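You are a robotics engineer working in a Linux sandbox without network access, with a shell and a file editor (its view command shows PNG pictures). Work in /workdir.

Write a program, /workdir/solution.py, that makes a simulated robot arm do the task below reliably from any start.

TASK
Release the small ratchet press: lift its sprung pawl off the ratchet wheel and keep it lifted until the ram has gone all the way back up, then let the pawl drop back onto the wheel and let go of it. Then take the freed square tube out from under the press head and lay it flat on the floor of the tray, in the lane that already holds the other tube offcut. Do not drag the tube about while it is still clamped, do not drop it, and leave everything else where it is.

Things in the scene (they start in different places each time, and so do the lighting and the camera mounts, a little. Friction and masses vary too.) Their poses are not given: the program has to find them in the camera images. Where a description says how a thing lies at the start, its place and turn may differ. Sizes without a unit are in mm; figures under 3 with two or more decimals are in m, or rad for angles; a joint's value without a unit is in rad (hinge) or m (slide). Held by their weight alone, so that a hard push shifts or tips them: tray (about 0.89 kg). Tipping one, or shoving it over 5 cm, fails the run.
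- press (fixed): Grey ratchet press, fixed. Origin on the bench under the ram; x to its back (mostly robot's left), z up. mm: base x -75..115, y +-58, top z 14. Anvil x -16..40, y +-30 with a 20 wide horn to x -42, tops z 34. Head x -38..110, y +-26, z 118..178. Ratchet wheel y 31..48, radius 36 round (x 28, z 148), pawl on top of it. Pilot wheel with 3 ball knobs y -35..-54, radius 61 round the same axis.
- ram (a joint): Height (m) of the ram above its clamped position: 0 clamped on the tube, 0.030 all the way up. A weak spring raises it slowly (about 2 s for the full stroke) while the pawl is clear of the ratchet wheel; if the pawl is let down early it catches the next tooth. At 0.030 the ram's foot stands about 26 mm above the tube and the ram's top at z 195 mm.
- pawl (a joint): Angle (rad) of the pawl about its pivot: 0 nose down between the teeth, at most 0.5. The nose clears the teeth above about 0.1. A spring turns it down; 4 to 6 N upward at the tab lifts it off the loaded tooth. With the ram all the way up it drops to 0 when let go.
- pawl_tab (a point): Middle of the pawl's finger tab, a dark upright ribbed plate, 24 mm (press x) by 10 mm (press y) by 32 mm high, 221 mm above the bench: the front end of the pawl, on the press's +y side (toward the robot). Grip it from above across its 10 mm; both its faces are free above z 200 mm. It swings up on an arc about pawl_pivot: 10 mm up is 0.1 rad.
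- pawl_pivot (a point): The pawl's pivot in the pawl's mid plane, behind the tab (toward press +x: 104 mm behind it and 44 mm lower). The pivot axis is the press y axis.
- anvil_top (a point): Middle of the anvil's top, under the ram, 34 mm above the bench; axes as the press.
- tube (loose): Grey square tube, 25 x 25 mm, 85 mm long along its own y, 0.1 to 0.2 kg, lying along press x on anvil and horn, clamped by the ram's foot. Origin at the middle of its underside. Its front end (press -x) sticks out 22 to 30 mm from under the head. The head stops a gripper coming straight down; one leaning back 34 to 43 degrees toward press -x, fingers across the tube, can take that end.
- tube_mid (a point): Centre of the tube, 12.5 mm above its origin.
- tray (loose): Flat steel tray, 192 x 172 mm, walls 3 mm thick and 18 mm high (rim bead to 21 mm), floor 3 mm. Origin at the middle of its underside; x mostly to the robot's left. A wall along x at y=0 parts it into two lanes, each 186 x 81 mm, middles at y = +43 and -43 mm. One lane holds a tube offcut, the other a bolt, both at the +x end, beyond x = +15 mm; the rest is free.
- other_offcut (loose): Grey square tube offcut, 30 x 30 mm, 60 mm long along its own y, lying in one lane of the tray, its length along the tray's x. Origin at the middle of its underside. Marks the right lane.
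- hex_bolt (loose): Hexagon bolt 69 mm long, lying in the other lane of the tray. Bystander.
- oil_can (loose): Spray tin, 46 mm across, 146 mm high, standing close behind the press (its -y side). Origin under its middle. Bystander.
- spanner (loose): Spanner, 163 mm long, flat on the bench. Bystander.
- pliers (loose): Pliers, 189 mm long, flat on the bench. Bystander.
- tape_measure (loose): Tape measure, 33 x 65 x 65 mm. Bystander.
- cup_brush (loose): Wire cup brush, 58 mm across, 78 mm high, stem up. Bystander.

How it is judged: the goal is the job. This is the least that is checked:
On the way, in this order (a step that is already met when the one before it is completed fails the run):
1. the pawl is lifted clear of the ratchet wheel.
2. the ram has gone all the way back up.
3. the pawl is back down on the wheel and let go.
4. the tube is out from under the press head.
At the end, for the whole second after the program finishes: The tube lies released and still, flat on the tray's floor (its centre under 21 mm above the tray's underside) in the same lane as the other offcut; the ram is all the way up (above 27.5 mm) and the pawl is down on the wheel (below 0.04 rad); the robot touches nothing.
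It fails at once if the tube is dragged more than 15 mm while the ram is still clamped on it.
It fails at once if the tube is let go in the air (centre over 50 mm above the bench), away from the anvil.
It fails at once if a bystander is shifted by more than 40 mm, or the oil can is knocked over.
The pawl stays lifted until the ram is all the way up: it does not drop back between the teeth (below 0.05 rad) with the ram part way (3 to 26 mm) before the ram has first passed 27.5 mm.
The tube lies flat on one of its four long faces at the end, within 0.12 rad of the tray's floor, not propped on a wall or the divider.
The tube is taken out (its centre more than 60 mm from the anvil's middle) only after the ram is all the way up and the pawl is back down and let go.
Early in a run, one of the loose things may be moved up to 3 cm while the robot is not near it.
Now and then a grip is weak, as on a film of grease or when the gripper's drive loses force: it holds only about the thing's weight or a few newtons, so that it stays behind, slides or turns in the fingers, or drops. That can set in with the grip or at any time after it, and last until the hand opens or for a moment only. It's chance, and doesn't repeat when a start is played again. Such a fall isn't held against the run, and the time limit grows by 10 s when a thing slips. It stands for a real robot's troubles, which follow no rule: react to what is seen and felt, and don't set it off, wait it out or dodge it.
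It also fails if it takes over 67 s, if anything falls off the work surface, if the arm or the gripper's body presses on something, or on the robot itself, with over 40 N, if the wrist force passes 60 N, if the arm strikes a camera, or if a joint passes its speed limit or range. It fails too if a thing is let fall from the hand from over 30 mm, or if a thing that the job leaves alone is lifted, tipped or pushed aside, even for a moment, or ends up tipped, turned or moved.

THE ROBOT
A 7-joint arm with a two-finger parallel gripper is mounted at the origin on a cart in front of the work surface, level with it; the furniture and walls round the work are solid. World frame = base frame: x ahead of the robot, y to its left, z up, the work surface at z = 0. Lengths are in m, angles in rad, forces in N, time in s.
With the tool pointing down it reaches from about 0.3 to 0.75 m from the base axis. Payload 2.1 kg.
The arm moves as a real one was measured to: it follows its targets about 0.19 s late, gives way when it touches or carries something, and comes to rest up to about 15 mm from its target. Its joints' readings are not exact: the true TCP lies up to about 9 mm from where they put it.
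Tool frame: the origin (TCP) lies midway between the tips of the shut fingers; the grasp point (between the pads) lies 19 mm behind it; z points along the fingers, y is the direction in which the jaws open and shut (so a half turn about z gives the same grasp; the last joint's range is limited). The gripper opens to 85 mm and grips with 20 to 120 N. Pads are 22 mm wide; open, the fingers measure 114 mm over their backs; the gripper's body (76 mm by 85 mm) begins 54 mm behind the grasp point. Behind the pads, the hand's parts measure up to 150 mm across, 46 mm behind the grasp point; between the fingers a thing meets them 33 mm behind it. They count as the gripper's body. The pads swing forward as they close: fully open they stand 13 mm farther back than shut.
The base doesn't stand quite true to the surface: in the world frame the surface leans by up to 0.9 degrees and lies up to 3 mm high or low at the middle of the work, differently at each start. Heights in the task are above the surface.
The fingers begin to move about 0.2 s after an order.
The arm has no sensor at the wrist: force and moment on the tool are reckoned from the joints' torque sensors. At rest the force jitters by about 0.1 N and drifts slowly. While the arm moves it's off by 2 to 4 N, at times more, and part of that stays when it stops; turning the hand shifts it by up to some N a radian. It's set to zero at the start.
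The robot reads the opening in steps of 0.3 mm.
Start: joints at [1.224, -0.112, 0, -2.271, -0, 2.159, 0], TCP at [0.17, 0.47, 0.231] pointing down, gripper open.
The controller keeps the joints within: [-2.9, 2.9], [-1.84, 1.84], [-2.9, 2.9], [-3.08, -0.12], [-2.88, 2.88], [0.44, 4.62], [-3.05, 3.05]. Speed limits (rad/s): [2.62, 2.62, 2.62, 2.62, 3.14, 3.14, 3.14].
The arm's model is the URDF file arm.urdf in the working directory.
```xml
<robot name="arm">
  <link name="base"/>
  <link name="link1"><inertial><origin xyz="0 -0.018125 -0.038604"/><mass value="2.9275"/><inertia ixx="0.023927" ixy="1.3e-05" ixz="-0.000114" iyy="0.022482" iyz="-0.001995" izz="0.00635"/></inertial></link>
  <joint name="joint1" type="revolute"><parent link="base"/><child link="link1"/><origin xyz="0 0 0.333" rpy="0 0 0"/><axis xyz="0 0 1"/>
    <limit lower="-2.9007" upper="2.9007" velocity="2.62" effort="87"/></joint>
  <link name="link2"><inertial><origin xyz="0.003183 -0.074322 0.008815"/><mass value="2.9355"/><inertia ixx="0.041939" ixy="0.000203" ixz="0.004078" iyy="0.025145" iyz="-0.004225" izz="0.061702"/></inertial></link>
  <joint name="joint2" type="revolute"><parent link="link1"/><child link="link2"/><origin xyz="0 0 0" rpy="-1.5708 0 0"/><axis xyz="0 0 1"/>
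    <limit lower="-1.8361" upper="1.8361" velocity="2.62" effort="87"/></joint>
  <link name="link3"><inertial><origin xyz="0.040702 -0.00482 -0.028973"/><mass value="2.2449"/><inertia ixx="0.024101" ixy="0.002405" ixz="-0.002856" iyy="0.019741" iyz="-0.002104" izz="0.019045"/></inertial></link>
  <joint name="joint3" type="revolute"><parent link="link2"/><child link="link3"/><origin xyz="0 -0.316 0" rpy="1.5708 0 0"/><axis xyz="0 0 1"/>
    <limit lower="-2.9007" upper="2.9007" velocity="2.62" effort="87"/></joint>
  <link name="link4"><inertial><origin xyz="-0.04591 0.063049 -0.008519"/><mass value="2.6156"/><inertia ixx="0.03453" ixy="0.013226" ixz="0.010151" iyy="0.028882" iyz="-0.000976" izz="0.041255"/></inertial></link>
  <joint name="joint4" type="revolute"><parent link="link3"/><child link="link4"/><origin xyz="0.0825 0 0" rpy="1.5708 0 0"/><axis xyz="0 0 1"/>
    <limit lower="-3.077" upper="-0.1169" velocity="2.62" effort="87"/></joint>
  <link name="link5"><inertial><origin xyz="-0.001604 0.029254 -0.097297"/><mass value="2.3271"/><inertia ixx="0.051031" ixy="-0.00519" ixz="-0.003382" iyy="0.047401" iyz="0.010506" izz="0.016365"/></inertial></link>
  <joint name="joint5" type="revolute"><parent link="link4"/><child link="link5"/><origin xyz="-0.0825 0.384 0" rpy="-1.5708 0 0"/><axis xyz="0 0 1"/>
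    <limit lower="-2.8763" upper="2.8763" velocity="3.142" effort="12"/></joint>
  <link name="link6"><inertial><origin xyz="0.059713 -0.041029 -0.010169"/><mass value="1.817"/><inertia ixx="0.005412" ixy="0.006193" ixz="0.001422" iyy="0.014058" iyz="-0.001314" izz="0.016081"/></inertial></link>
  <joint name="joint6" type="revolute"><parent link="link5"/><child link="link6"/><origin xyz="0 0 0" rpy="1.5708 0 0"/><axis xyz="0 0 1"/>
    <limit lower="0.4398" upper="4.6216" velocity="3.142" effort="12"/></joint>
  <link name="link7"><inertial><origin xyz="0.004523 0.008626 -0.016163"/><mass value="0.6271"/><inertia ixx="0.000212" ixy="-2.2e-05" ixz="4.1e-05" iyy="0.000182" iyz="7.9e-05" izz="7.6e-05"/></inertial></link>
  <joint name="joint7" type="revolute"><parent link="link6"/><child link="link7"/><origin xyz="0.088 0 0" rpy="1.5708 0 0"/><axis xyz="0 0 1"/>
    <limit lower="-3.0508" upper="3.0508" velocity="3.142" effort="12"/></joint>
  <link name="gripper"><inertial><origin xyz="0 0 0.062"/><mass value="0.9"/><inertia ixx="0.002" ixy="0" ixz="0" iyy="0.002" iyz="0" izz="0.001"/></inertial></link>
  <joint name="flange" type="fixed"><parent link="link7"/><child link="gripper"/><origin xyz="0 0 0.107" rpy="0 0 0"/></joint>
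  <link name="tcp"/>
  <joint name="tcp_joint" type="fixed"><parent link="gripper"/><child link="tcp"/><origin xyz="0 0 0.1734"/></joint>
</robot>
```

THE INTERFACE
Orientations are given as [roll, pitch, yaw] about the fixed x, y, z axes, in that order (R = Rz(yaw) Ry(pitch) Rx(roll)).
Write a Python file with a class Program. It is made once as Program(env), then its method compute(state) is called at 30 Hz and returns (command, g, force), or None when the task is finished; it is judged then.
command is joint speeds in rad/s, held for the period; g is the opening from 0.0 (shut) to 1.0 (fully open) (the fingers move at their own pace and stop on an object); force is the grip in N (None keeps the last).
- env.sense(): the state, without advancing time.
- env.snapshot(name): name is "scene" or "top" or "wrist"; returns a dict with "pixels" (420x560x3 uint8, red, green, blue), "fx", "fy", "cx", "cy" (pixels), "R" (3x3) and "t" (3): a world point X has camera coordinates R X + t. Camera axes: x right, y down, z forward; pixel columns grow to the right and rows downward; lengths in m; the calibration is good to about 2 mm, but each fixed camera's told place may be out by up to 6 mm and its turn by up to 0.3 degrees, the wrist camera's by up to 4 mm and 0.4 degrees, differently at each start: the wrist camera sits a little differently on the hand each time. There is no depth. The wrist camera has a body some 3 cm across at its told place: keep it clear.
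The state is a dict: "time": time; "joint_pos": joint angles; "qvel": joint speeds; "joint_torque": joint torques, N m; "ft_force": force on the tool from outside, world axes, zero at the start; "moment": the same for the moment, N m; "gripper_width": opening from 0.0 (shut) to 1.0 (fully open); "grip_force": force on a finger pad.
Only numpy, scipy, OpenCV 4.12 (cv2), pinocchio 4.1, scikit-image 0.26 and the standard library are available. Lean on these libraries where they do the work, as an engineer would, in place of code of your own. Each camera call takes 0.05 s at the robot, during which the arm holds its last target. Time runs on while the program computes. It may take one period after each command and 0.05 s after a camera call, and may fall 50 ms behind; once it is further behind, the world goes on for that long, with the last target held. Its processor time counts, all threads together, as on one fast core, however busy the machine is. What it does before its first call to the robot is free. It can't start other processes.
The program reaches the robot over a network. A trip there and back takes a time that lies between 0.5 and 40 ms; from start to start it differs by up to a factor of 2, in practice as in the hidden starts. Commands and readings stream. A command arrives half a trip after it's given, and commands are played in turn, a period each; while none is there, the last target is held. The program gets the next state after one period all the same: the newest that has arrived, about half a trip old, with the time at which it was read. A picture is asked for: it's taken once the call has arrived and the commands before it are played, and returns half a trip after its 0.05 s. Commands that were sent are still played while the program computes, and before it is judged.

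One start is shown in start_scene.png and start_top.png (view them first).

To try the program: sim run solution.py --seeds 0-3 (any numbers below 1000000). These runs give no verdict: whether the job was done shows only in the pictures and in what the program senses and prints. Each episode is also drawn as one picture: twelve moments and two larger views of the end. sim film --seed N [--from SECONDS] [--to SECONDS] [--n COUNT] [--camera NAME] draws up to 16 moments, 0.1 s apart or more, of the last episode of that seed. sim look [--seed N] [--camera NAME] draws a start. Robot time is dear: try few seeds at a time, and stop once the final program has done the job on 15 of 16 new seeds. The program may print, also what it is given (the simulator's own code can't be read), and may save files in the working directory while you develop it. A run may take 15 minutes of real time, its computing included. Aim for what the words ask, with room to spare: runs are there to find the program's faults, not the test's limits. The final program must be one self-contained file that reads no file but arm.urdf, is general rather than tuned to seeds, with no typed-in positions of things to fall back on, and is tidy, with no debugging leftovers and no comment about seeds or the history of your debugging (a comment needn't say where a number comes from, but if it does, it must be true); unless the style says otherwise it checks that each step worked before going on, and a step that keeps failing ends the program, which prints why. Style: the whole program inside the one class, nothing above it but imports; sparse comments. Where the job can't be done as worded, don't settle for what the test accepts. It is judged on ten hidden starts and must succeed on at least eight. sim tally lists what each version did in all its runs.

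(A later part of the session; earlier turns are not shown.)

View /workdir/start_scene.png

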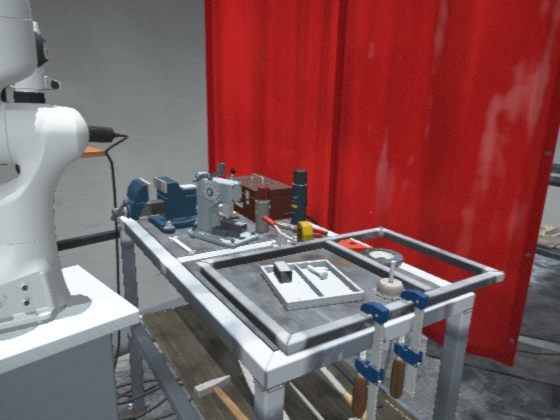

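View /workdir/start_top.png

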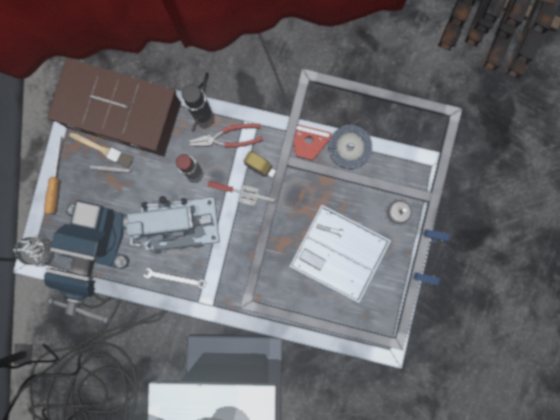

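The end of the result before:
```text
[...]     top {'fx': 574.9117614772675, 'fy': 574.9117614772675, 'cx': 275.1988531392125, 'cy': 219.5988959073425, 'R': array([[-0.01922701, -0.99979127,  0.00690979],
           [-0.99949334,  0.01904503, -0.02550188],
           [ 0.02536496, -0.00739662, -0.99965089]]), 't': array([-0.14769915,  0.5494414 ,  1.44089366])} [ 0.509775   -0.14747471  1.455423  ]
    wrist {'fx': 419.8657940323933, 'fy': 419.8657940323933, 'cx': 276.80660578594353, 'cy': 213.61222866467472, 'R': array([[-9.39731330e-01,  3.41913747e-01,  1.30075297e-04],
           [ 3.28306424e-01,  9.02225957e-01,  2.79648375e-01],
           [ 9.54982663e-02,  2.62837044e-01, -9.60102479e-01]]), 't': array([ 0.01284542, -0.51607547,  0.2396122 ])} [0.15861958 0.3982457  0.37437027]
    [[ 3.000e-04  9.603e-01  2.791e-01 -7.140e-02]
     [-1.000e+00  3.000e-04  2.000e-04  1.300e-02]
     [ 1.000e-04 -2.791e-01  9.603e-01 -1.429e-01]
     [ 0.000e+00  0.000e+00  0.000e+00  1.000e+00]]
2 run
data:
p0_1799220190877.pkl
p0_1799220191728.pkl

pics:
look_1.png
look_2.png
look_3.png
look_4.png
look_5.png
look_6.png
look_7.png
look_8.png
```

```bash
cd /workdir; cat > dev/probe1.py <<'E'
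import numpy as np, pickle, pinocchio as pin, time
from scipy.spatial.transform import Rotation as Rot
class Program:
    def __init__(s, env):
        s.env=env
        s.m=pin.buildModelFromUrdf('arm.urdf'); s.d=s.m.createData(); s.f=s.m.getFrameId('tcp')
        s.st=env.sense(); s.qc=np.array(s.st['joint_pos']); s.g=1.0
        s.gen=s.run(); s.log=[]; s.out=[]
    def fk(s,q):
        pin.framesForwardKinematics(s.m,s.d,q); return s.d.oMf[s.f].homogeneous.copy()
    def ik(s,T,q):
        q=q.copy()
        for i in range(100):
            C=s.fk(q); e=np.r_[T[:3,3]-C[:3,3],pin.log3(T[:3,:3]@C[:3,:3].T)]
            if np.abs(e).max()<1e-6: break
            J=pin.computeFrameJacobian(s.m,s.d,q,s.f,pin.LOCAL_WORLD_ALIGNED)
            dq=J.T@np.linalg.solve(J@J.T+1e-4*np.eye(6),e); q+=dq*min(1,0.2/np.abs(dq).max())
        return q
    def pose(s,p,yaw,lean=0):
        T=np.eye(4); T[:3,:3]=(Rot.from_euler('z',yaw)*Rot.from_euler('x',np.pi)*Rot.from_euler('y',lean)).as_matrix(); T[:3,3]=p; return T
    def go(s,T,dur):
        q0=s.qc.copy(); q1=s.ik(T,q0); n=int(dur*30)
        for i in range(1,n+1):
            u=i/n; yield q0+(q1-q0)*(10*u**3-15*u**4+6*u**5)
        for i in range(24): yield q1
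        print(np.round(q1,2), np.round((s.fk(s.st['joint_pos'])-T)[:3,3]*1e3,1), np.round(s.st['joint_pos']-q1,4), np.round(s.st['ft_force'],1))
    def snap(s,n):
        c=s.env.snapshot(n); c['name']=n; c['q']=np.array(s.env.sense()['joint_pos']); c['T']=s.fk(c['q']); c['g']=s.st['gripper_width']; s.out.append(c)
    def run(s):
        s.snap('top'); s.snap('scene'); s.snap('wrist')
        yield from s.go(s.pose([0.25,0.4,0.38],1.2),1)
        for p,yaw,lean in [([0.55,0.06,0.30],1.57,0),([0.52,0.08,0.30],0,0),([0.55,0.08,0.30],-1.57,0),([0.55,-0.03,0.30],-1.57,-0.5),([0.55,-0.08,0.2],-1.57,-0.67),([0.55,-0.08,0.25],0,0),([0.55,-0.08,0.17],1.57,0.67),([0.38,0.08,0.28],0,0.5),([0.47,-0.3,0.25],0,0),([0.47,-0.3,0.17],-1.57,0)]:
            yield from s.go(s.pose(p,yaw,lean),2.0); s.snap('wrist')
        for g in (0.5,0.3,0.0):
            s.g=g
            for i in range(25): yield s.qc
            s.snap('wrist')
        s.snap('scene')
        pickle.dump((s.out,s.log),open(f'data/p1_{int(time.time()*1000)}.pkl','wb'))
    def compute(s,st):
        s.st=st
        q=next(s.gen,None)
        if q is None: return None
        s.log.append((st,q.copy()))
        v=(q-s.qc)*30; s.qc=q.copy()
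        return v,s.g,40
E
sim run dev/probe1.py --seeds 0; ls data pics
```

```text
seed 0: ran (34.62 s)
  peaks (forces smoothed over 0.04 s; joint_speed as a share of its limit): {'wrist_N': 23.83, 'joint_speed': 0.68}
  printed:
    [ 1.14 -0.29 -0.11 -2.06 -0.03  1.78 -0.16] [-2.5  3.1 -1.7] [ 0.0051 -0.0081 -0.0093 -0.0152  0.0215  0.0217  0.0094] [ 0.3  0.5 -0. ]
    [ 0.92 -0.02 -0.81 -1.97 -0.01  1.96 -1.45] [-8.3  2.5 -3.1] [ 0.0083 -0.02   -0.0031 -0.0219 -0.0006 -0.0025  0.0181] [-2.5  1.1 -0.4]
    [ 0.88 -0.12 -0.7  -2.07 -0.09  1.97  0.22] [ 3.1  2.8 -3.2] [ 0.0179  0.0315 -0.0235  0.0237  0.0296 -0.0132 -0.0286] [ 2.8 -2.5 -0.7]
    [ 0.82 -0.01 -0.67 -1.96 -0.    1.96  1.72] [-7.1 -4.3 -3.8] [ 0.0235 -0.0186 -0.0192 -0.0251 -0.0269  0.0023 -0.0085] [-1.  -9.5  0.1]
    [ 0.61  0.11 -0.92 -1.91  0.58  1.77  1.08] [-4.5  0.2 -5.6] [ 0.015  -0.0232  0.0013 -0.0294 -0.0314  0.0313  0.0254] [-0.2 -6.9 -2.1]
    [ 0.38  0.43 -0.9  -1.89  0.9   1.65  0.72] [-6.5 -0.1 -3.9] [ 0.0264 -0.019  -0.0125 -0.0284 -0.0264  0.0298  0.0191] [-0.9 -7.3 -3. ]
    [ 0.74  0.05 -0.89 -2.05  0.04  2.08 -0.18] [ 2.6 -0.4 -2.8] [-0.0001  0.0354 -0.0078  0.0242  0.0296 -0.019   0.0022] [ 3.3 -4.5 -0.7]
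    [ 0.31  0.45 -0.81 -1.91  0.9   1.71 -2.45] [-6.5  0.6 -2.4] [ 0.0241 -0.0202 -0.0116 -0.0289 -0.0219  0.0269  0.0158] [-2.3  0.4  2.8]
    [-0.09 -0.96  0.42 -2.95  0.38  2.5  -0.01] [-1.2  7.  -3.3] [ 0.0113  0.0213 -0.0156  0.0108  0.0267 -0.0137 -0.0334] [ 3.7 -3.1  1.4]
    [-0.52  0.04 -0.05 -2.04  0.    2.08 -0.57] [ 1.9  6.1 -3.9] [ 0.0078 -0.0118 -0.005  -0.0287  0.0232  0.0312  0.0074] [ 3.3 -2.9 -0.7]
    [-0.47  0.13 -0.1  -2.14  0.02  2.27  0.99] [-1.3  2.6  0.8] [-0.0094  0.0014  0.0094  0.0079  0.0076 -0.0211 -0.0201] [-0.1 -7.6 -0.3]
seed 0 drawn, picture: /workdir/pics/film_3_0.png
1 run
data:
p0_1799220190877.pkl
p0_1799220191728.pkl
p1_1799220369701.pkl

pics:
film_3_0.png
look_1.png
look_2.png
look_3.png
look_4.png
look_5.png
look_6.png
look_7.png
look_8.png
```

```bash
cd /workdir; python3 -c "
import cv2,numpy as np,pickle,glob
o,l=pickle.load(open(glob.glob('data/p1*')[0],'rb'))
I=[c['pixels'][...,::-1] for c in o]
print(len(I))
cv2.imwrite('m.png',np.vstack([np.hstack(I[3:6]),np.hstack(I[6:9])]))
cv2.imwrite('m2.png',np.vstack([np.hstack(I[9:12]),np.hstack(I[12:15]),np.hstack([I[15],I[16],I[0]])]))
"
```

View /workdir/m.png

View /workdir/m2.png

View /workdir/pics/film_3_0.png

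```text
17
```

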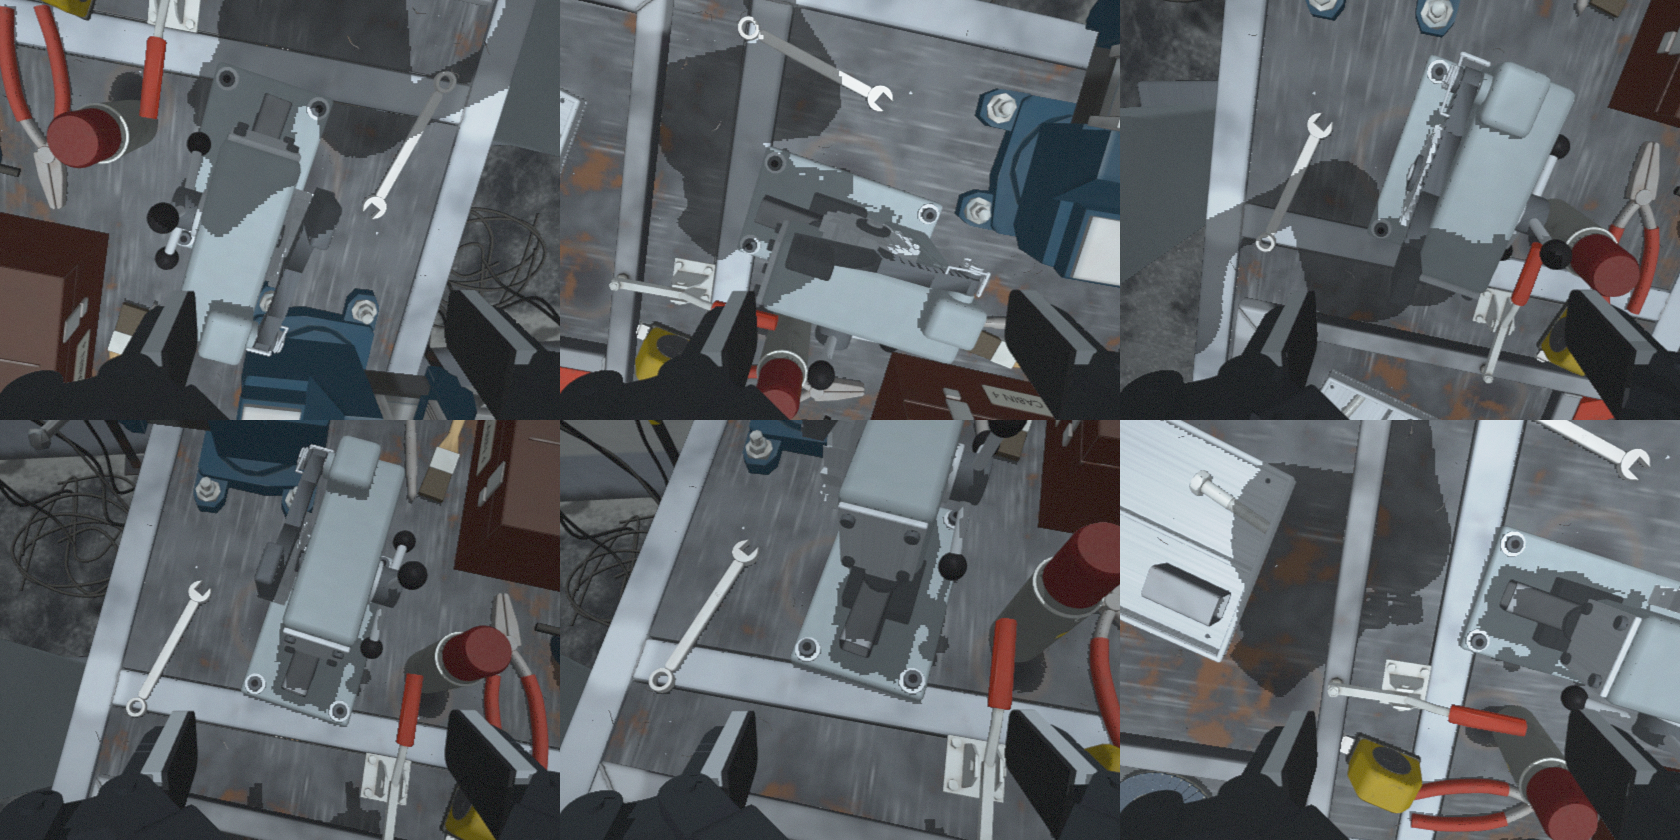

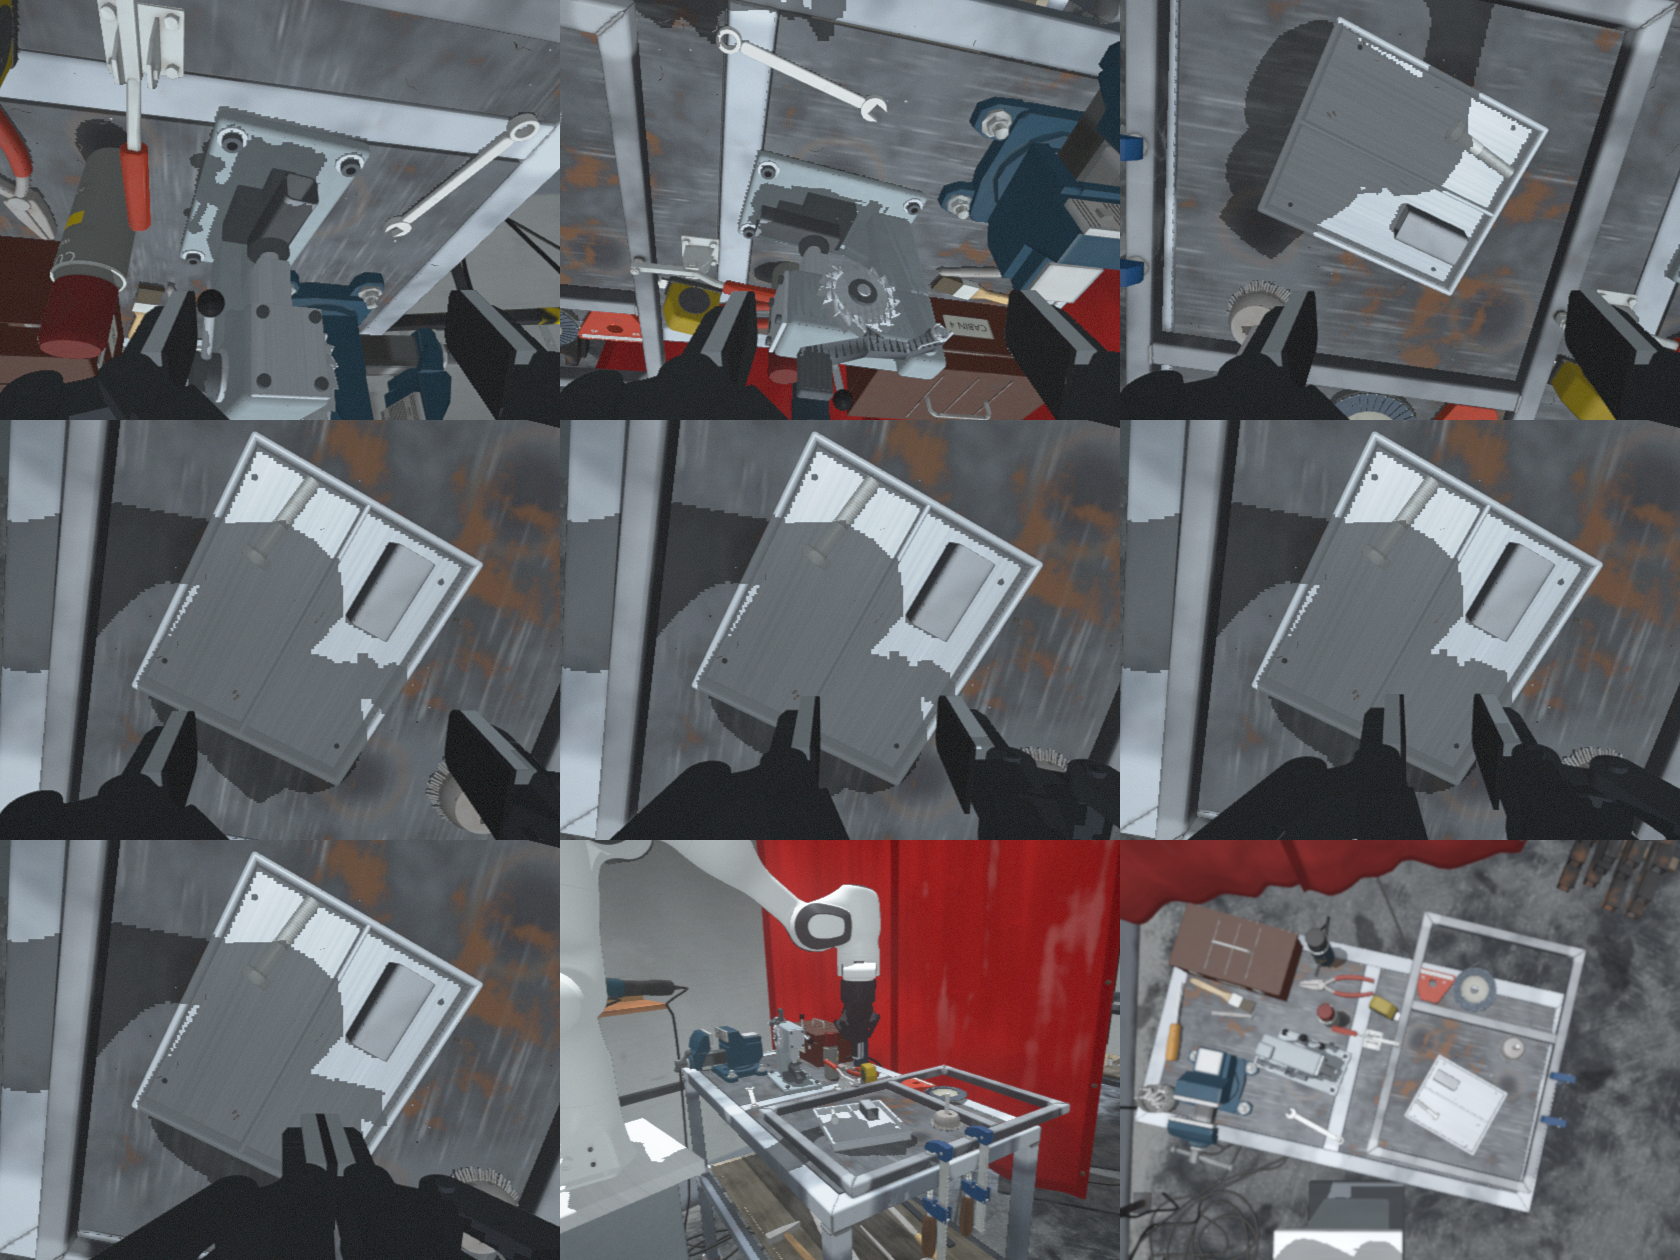

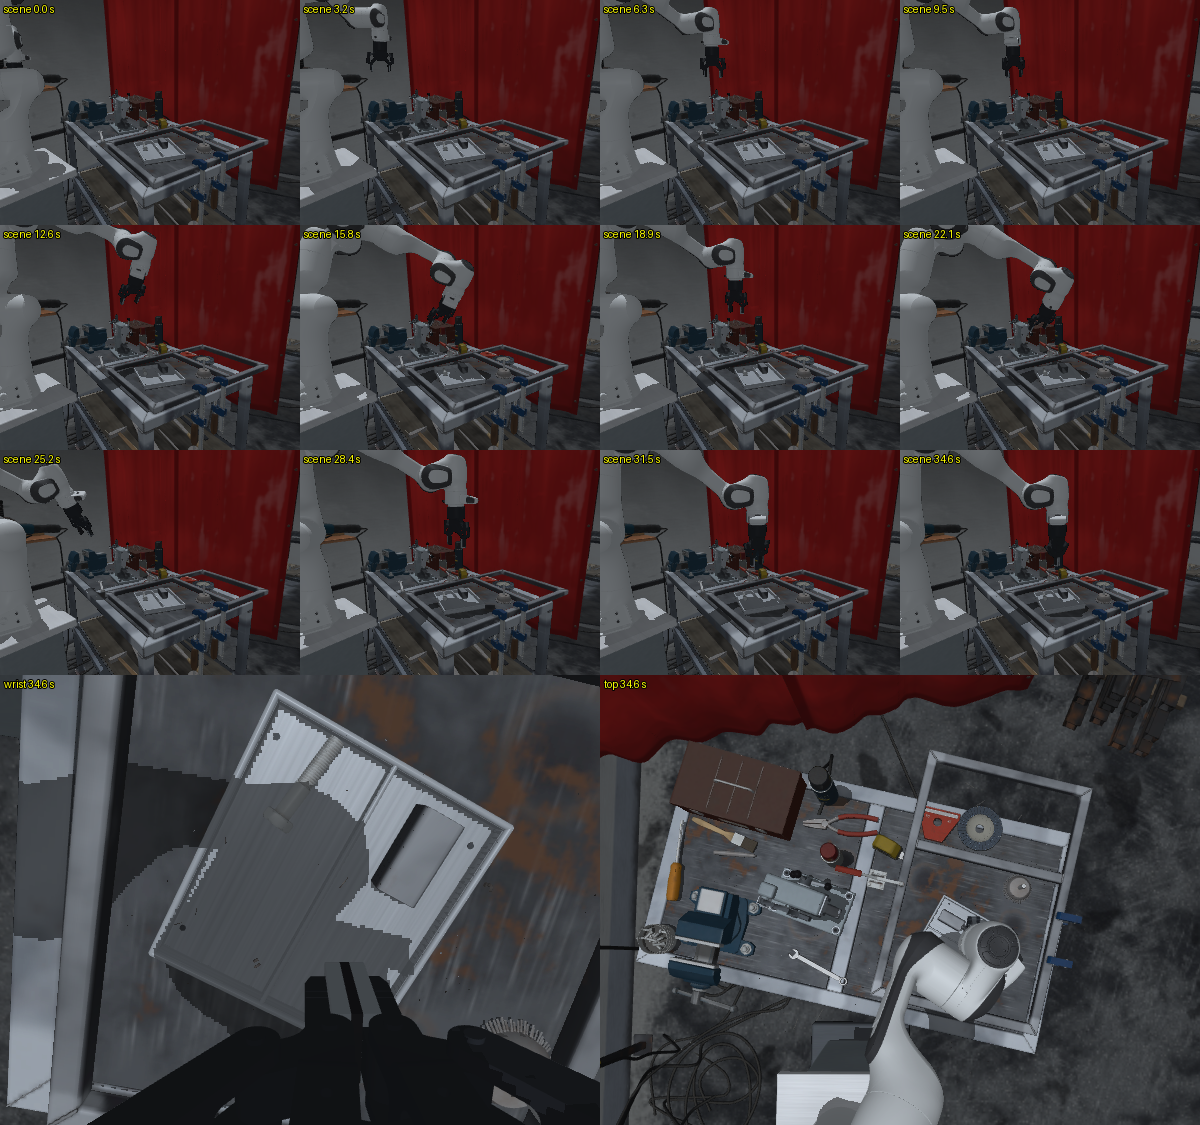

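```bash
cd /workdir; cat > dev/z.py <<'E'
import cv2,numpy as np,pickle,glob
def zoom(img,x0,y0,x1,y1,k=4,gam=0.7,grid=True):
    c=img[y0:y1,x0:x1,::-1]; c=(255*(c/255.)**gam).astype(np.uint8)
    c=cv2.resize(c,None,fx=k,fy=k,interpolation=cv2.INTER_CUBIC)
    if grid:
      for x in range((x0+19)//20*20,x1,20):
        X=int((x-x0+.5)*k); cv2.line(c,(X,0),(X,8),(0,255,255)); cv2.putText(c,str(x),(X-10,20),0,.35,(0,255,255))
      for y in range((y0+19)//20*20,y1,20):
        Y=int((y-y0+.5)*k); cv2.line(c,(0,Y),(8,Y),(0,255,255)); cv2.putText(c,str(y),(10,Y+4),0,.35,(0,255,255))
    return c
E
python3 -c "
import sys; sys.path.insert(0,'dev')
from z import *
o,l=pickle.load(open(glob.glob('data/p1*')[0],'rb'))
cv2.imwrite('m.png',np.hstack([zoom(o[6]['pixels'],220,0,450,320),zoom(o[7]['pixels'],210,0,440,320)]))
cv2.imwrite('m2.png',np.hstack([zoom(o[3]['pixels'],140,50,360,370),zoom(o[10]['pixels'],170,100,400,420)]))
np.set_printoptions(precision=4,suppress=True,linewidth=200)
for st,q in l[50:140:3]: print(round(st['time'],2), q[[0,1,3,4,5,6]], (st['joint_pos']-q), st['ft_force'].round(1))
"
```

View /workdir/m.png

View /workdir/m2.png

```text
1.83 [ 1.138  -0.285  -2.0631 -0.0316  1.7795 -0.161 ] [ 0.0051 -0.008  -0.0093 -0.0152  0.0215  0.0218  0.0094] [ 0.2  0.3 -0.1]
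1.93 [ 1.138  -0.285  -2.0631 -0.0316  1.7795 -0.161 ] [ 0.0051 -0.008  -0.0093 -0.0152  0.0215  0.0217  0.0094] [ 0.3  0.5 -0. ]
2.03 [ 1.1378 -0.2847 -2.063  -0.0315  1.7798 -0.1625] [ 0.0054 -0.0084 -0.0085 -0.0153  0.0215  0.0215  0.0109] [ 0.4  0.6 -0. ]
2.13 [ 1.1361 -0.2828 -2.0623 -0.0314  1.7811 -0.1721] [ 0.007  -0.0103 -0.0033 -0.016   0.0214  0.0202  0.0204] [ 0.3  0.5 -0.1]
2.23 [ 1.1322 -0.2779 -2.0606 -0.0311  1.7844 -0.1954] [ 0.0109 -0.0152  0.0092 -0.0176  0.0207  0.0169  0.0424] [ 0.   0.7 -0.2]
2.33 [ 1.1253 -0.2695 -2.0578 -0.0305  1.79   -0.2358] [ 0.0178 -0.0231  0.0296 -0.0205  0.0191  0.0113  0.0772] [-0.5  1.1 -0.2]
2.43 [ 1.1154 -0.2573 -2.0537 -0.0297  1.7983 -0.2946] [ 0.0275 -0.0335  0.0522 -0.0246  0.017   0.003   0.1193] [-1.8  1.   0. ]
2.53 [ 1.1023 -0.2414 -2.0483 -0.0286  1.809  -0.3715] [ 0.0369 -0.0454  0.0744 -0.03    0.0149 -0.0077  0.1626] [-2.1  0.9  0.3]
2.63 [ 1.0866 -0.2221 -2.0417 -0.0273  1.8221 -0.4645] [ 0.0437 -0.0577  0.0949 -0.0365  0.0132 -0.0202  0.2026] [-1.1  1.  -0.2]
2.73 [ 1.0686 -0.2001 -2.0343 -0.0258  1.837  -0.5707] [ 0.0484 -0.0687  0.1121 -0.0432  0.0117 -0.0276  0.2366] [-1.8  0.7 -0.8]
2.83 [ 1.049  -0.1761 -2.0262 -0.0242  1.8531 -0.6861] [ 0.0514 -0.0766  0.1252 -0.0479  0.0101 -0.031   0.2632] [-1.4  1.1  0.1]
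2.93 [ 1.0287 -0.1512 -2.0177 -0.0225  1.87   -0.8062] [ 0.053  -0.081   0.1335 -0.0504  0.0084 -0.0324  0.2807] [-0.3  2.   0. ]
3.03 [ 1.0083 -0.1263 -2.0093 -0.0209  1.8868 -0.9264] [ 0.053  -0.0823  0.1366 -0.0513  0.0068 -0.0326  0.2882] [-0.1  1.5 -0.5]
3.13 [ 0.9888 -0.1023 -2.0012 -0.0193  1.903  -1.0418] [ 0.0514 -0.0809  0.1341 -0.0509  0.0052 -0.0315  0.2851] [-1.   0.1 -0.6]
3.23 [ 0.9708 -0.0803 -1.9937 -0.0178  1.9179 -1.148 ] [ 0.048  -0.0774  0.1262 -0.0497  0.0037 -0.0295  0.2715] [-0.5  0.7 -0.1]
3.33 [ 0.955  -0.061  -1.9872 -0.0165  1.9309 -1.241 ] [ 0.0431 -0.0724  0.1135 -0.0478  0.0024 -0.0265  0.2482] [-0.9  1.  -0.3]
3.43 [ 0.942  -0.045  -1.9818 -0.0154  1.9417 -1.3179] [ 0.037  -0.0662  0.0967 -0.0454  0.0013 -0.0229  0.2169] [-1.6  0.3 -1. ]
3.53 [ 0.932  -0.0328 -1.9777 -0.0146  1.9499 -1.3767] [ 0.0303 -0.0593  0.077  -0.0424  0.0005 -0.0187  0.1796] [-1.4  1.1 -0.8]
3.63 [ 0.9252 -0.0245 -1.9748 -0.014   1.9556 -1.4171] [ 0.0234 -0.052   0.0559 -0.0392 -0.0001 -0.0143  0.1393] [-1.1 -1.1 -1.2]
3.73 [ 0.9212 -0.0196 -1.9732 -0.0137  1.9589 -1.4404] [ 0.017  -0.0445  0.0351 -0.0357 -0.0004 -0.0101  0.0994] [-1.2  0.2 -1.4]
3.83 [ 0.9196 -0.0176 -1.9725 -0.0135  1.9602 -1.4499] [ 0.0119 -0.0374  0.0169 -0.0322 -0.0006 -0.0063  0.0639] [-1.6 -0.9 -0. ]
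3.93 [ 0.9194 -0.0173 -1.9724 -0.0135  1.9604 -1.4514] [ 0.0089 -0.0314  0.0037 -0.0291 -0.0006 -0.0037  0.0378] [-2.5  0.2 -0.4]
4.03 [ 0.9194 -0.0173 -1.9724 -0.0135  1.9604 -1.4514] [ 0.0083 -0.0275 -0.0025 -0.0268 -0.0006 -0.0026  0.0245] [-2.6  0.9  0.1]
4.13 [ 0.9194 -0.0173 -1.9724 -0.0135  1.9604 -1.4514] [ 0.0083 -0.0248 -0.0031 -0.025  -0.0006 -0.0025  0.0205] [-2.4  1.2  0.2]
4.23 [ 0.9194 -0.0173 -1.9724 -0.0135  1.9604 -1.4514] [ 0.0083 -0.0225 -0.0031 -0.0235 -0.0006 -0.0025  0.0191] [-2.2  1.1 -0. ]
4.33 [ 0.9194 -0.0173 -1.9724 -0.0135  1.9604 -1.4514] [ 0.0083 -0.0209 -0.0031 -0.0227 -0.0006 -0.0025  0.0185] [-2.4  1.3 -0.2]
4.43 [ 0.9194 -0.0173 -1.9724 -0.0135  1.9604 -1.4514] [ 0.0083 -0.0202 -0.0031 -0.0223 -0.0006 -0.0025  0.0182] [-2.5  1.5 -0.4]
4.53 [ 0.9194 -0.0173 -1.9724 -0.0135  1.9604 -1.4514] [ 0.0083 -0.02   -0.0031 -0.0221 -0.0006 -0.0025  0.0181] [-2.5  1.2 -0.5]
4.63 [ 0.9194 -0.0173 -1.9724 -0.0135  1.9604 -1.4514] [ 0.0083 -0.02   -0.0031 -0.022  -0.0006 -0.0025  0.0181] [-2.4  1.2 -0.2]
4.73 [ 0.9194 -0.0173 -1.9724 -0.0135  1.9604 -1.4514] [ 0.0083 -0.02   -0.0031 -0.0219 -0.0006 -0.0025  0.0181] [-2.4  1.  -0.3]
```

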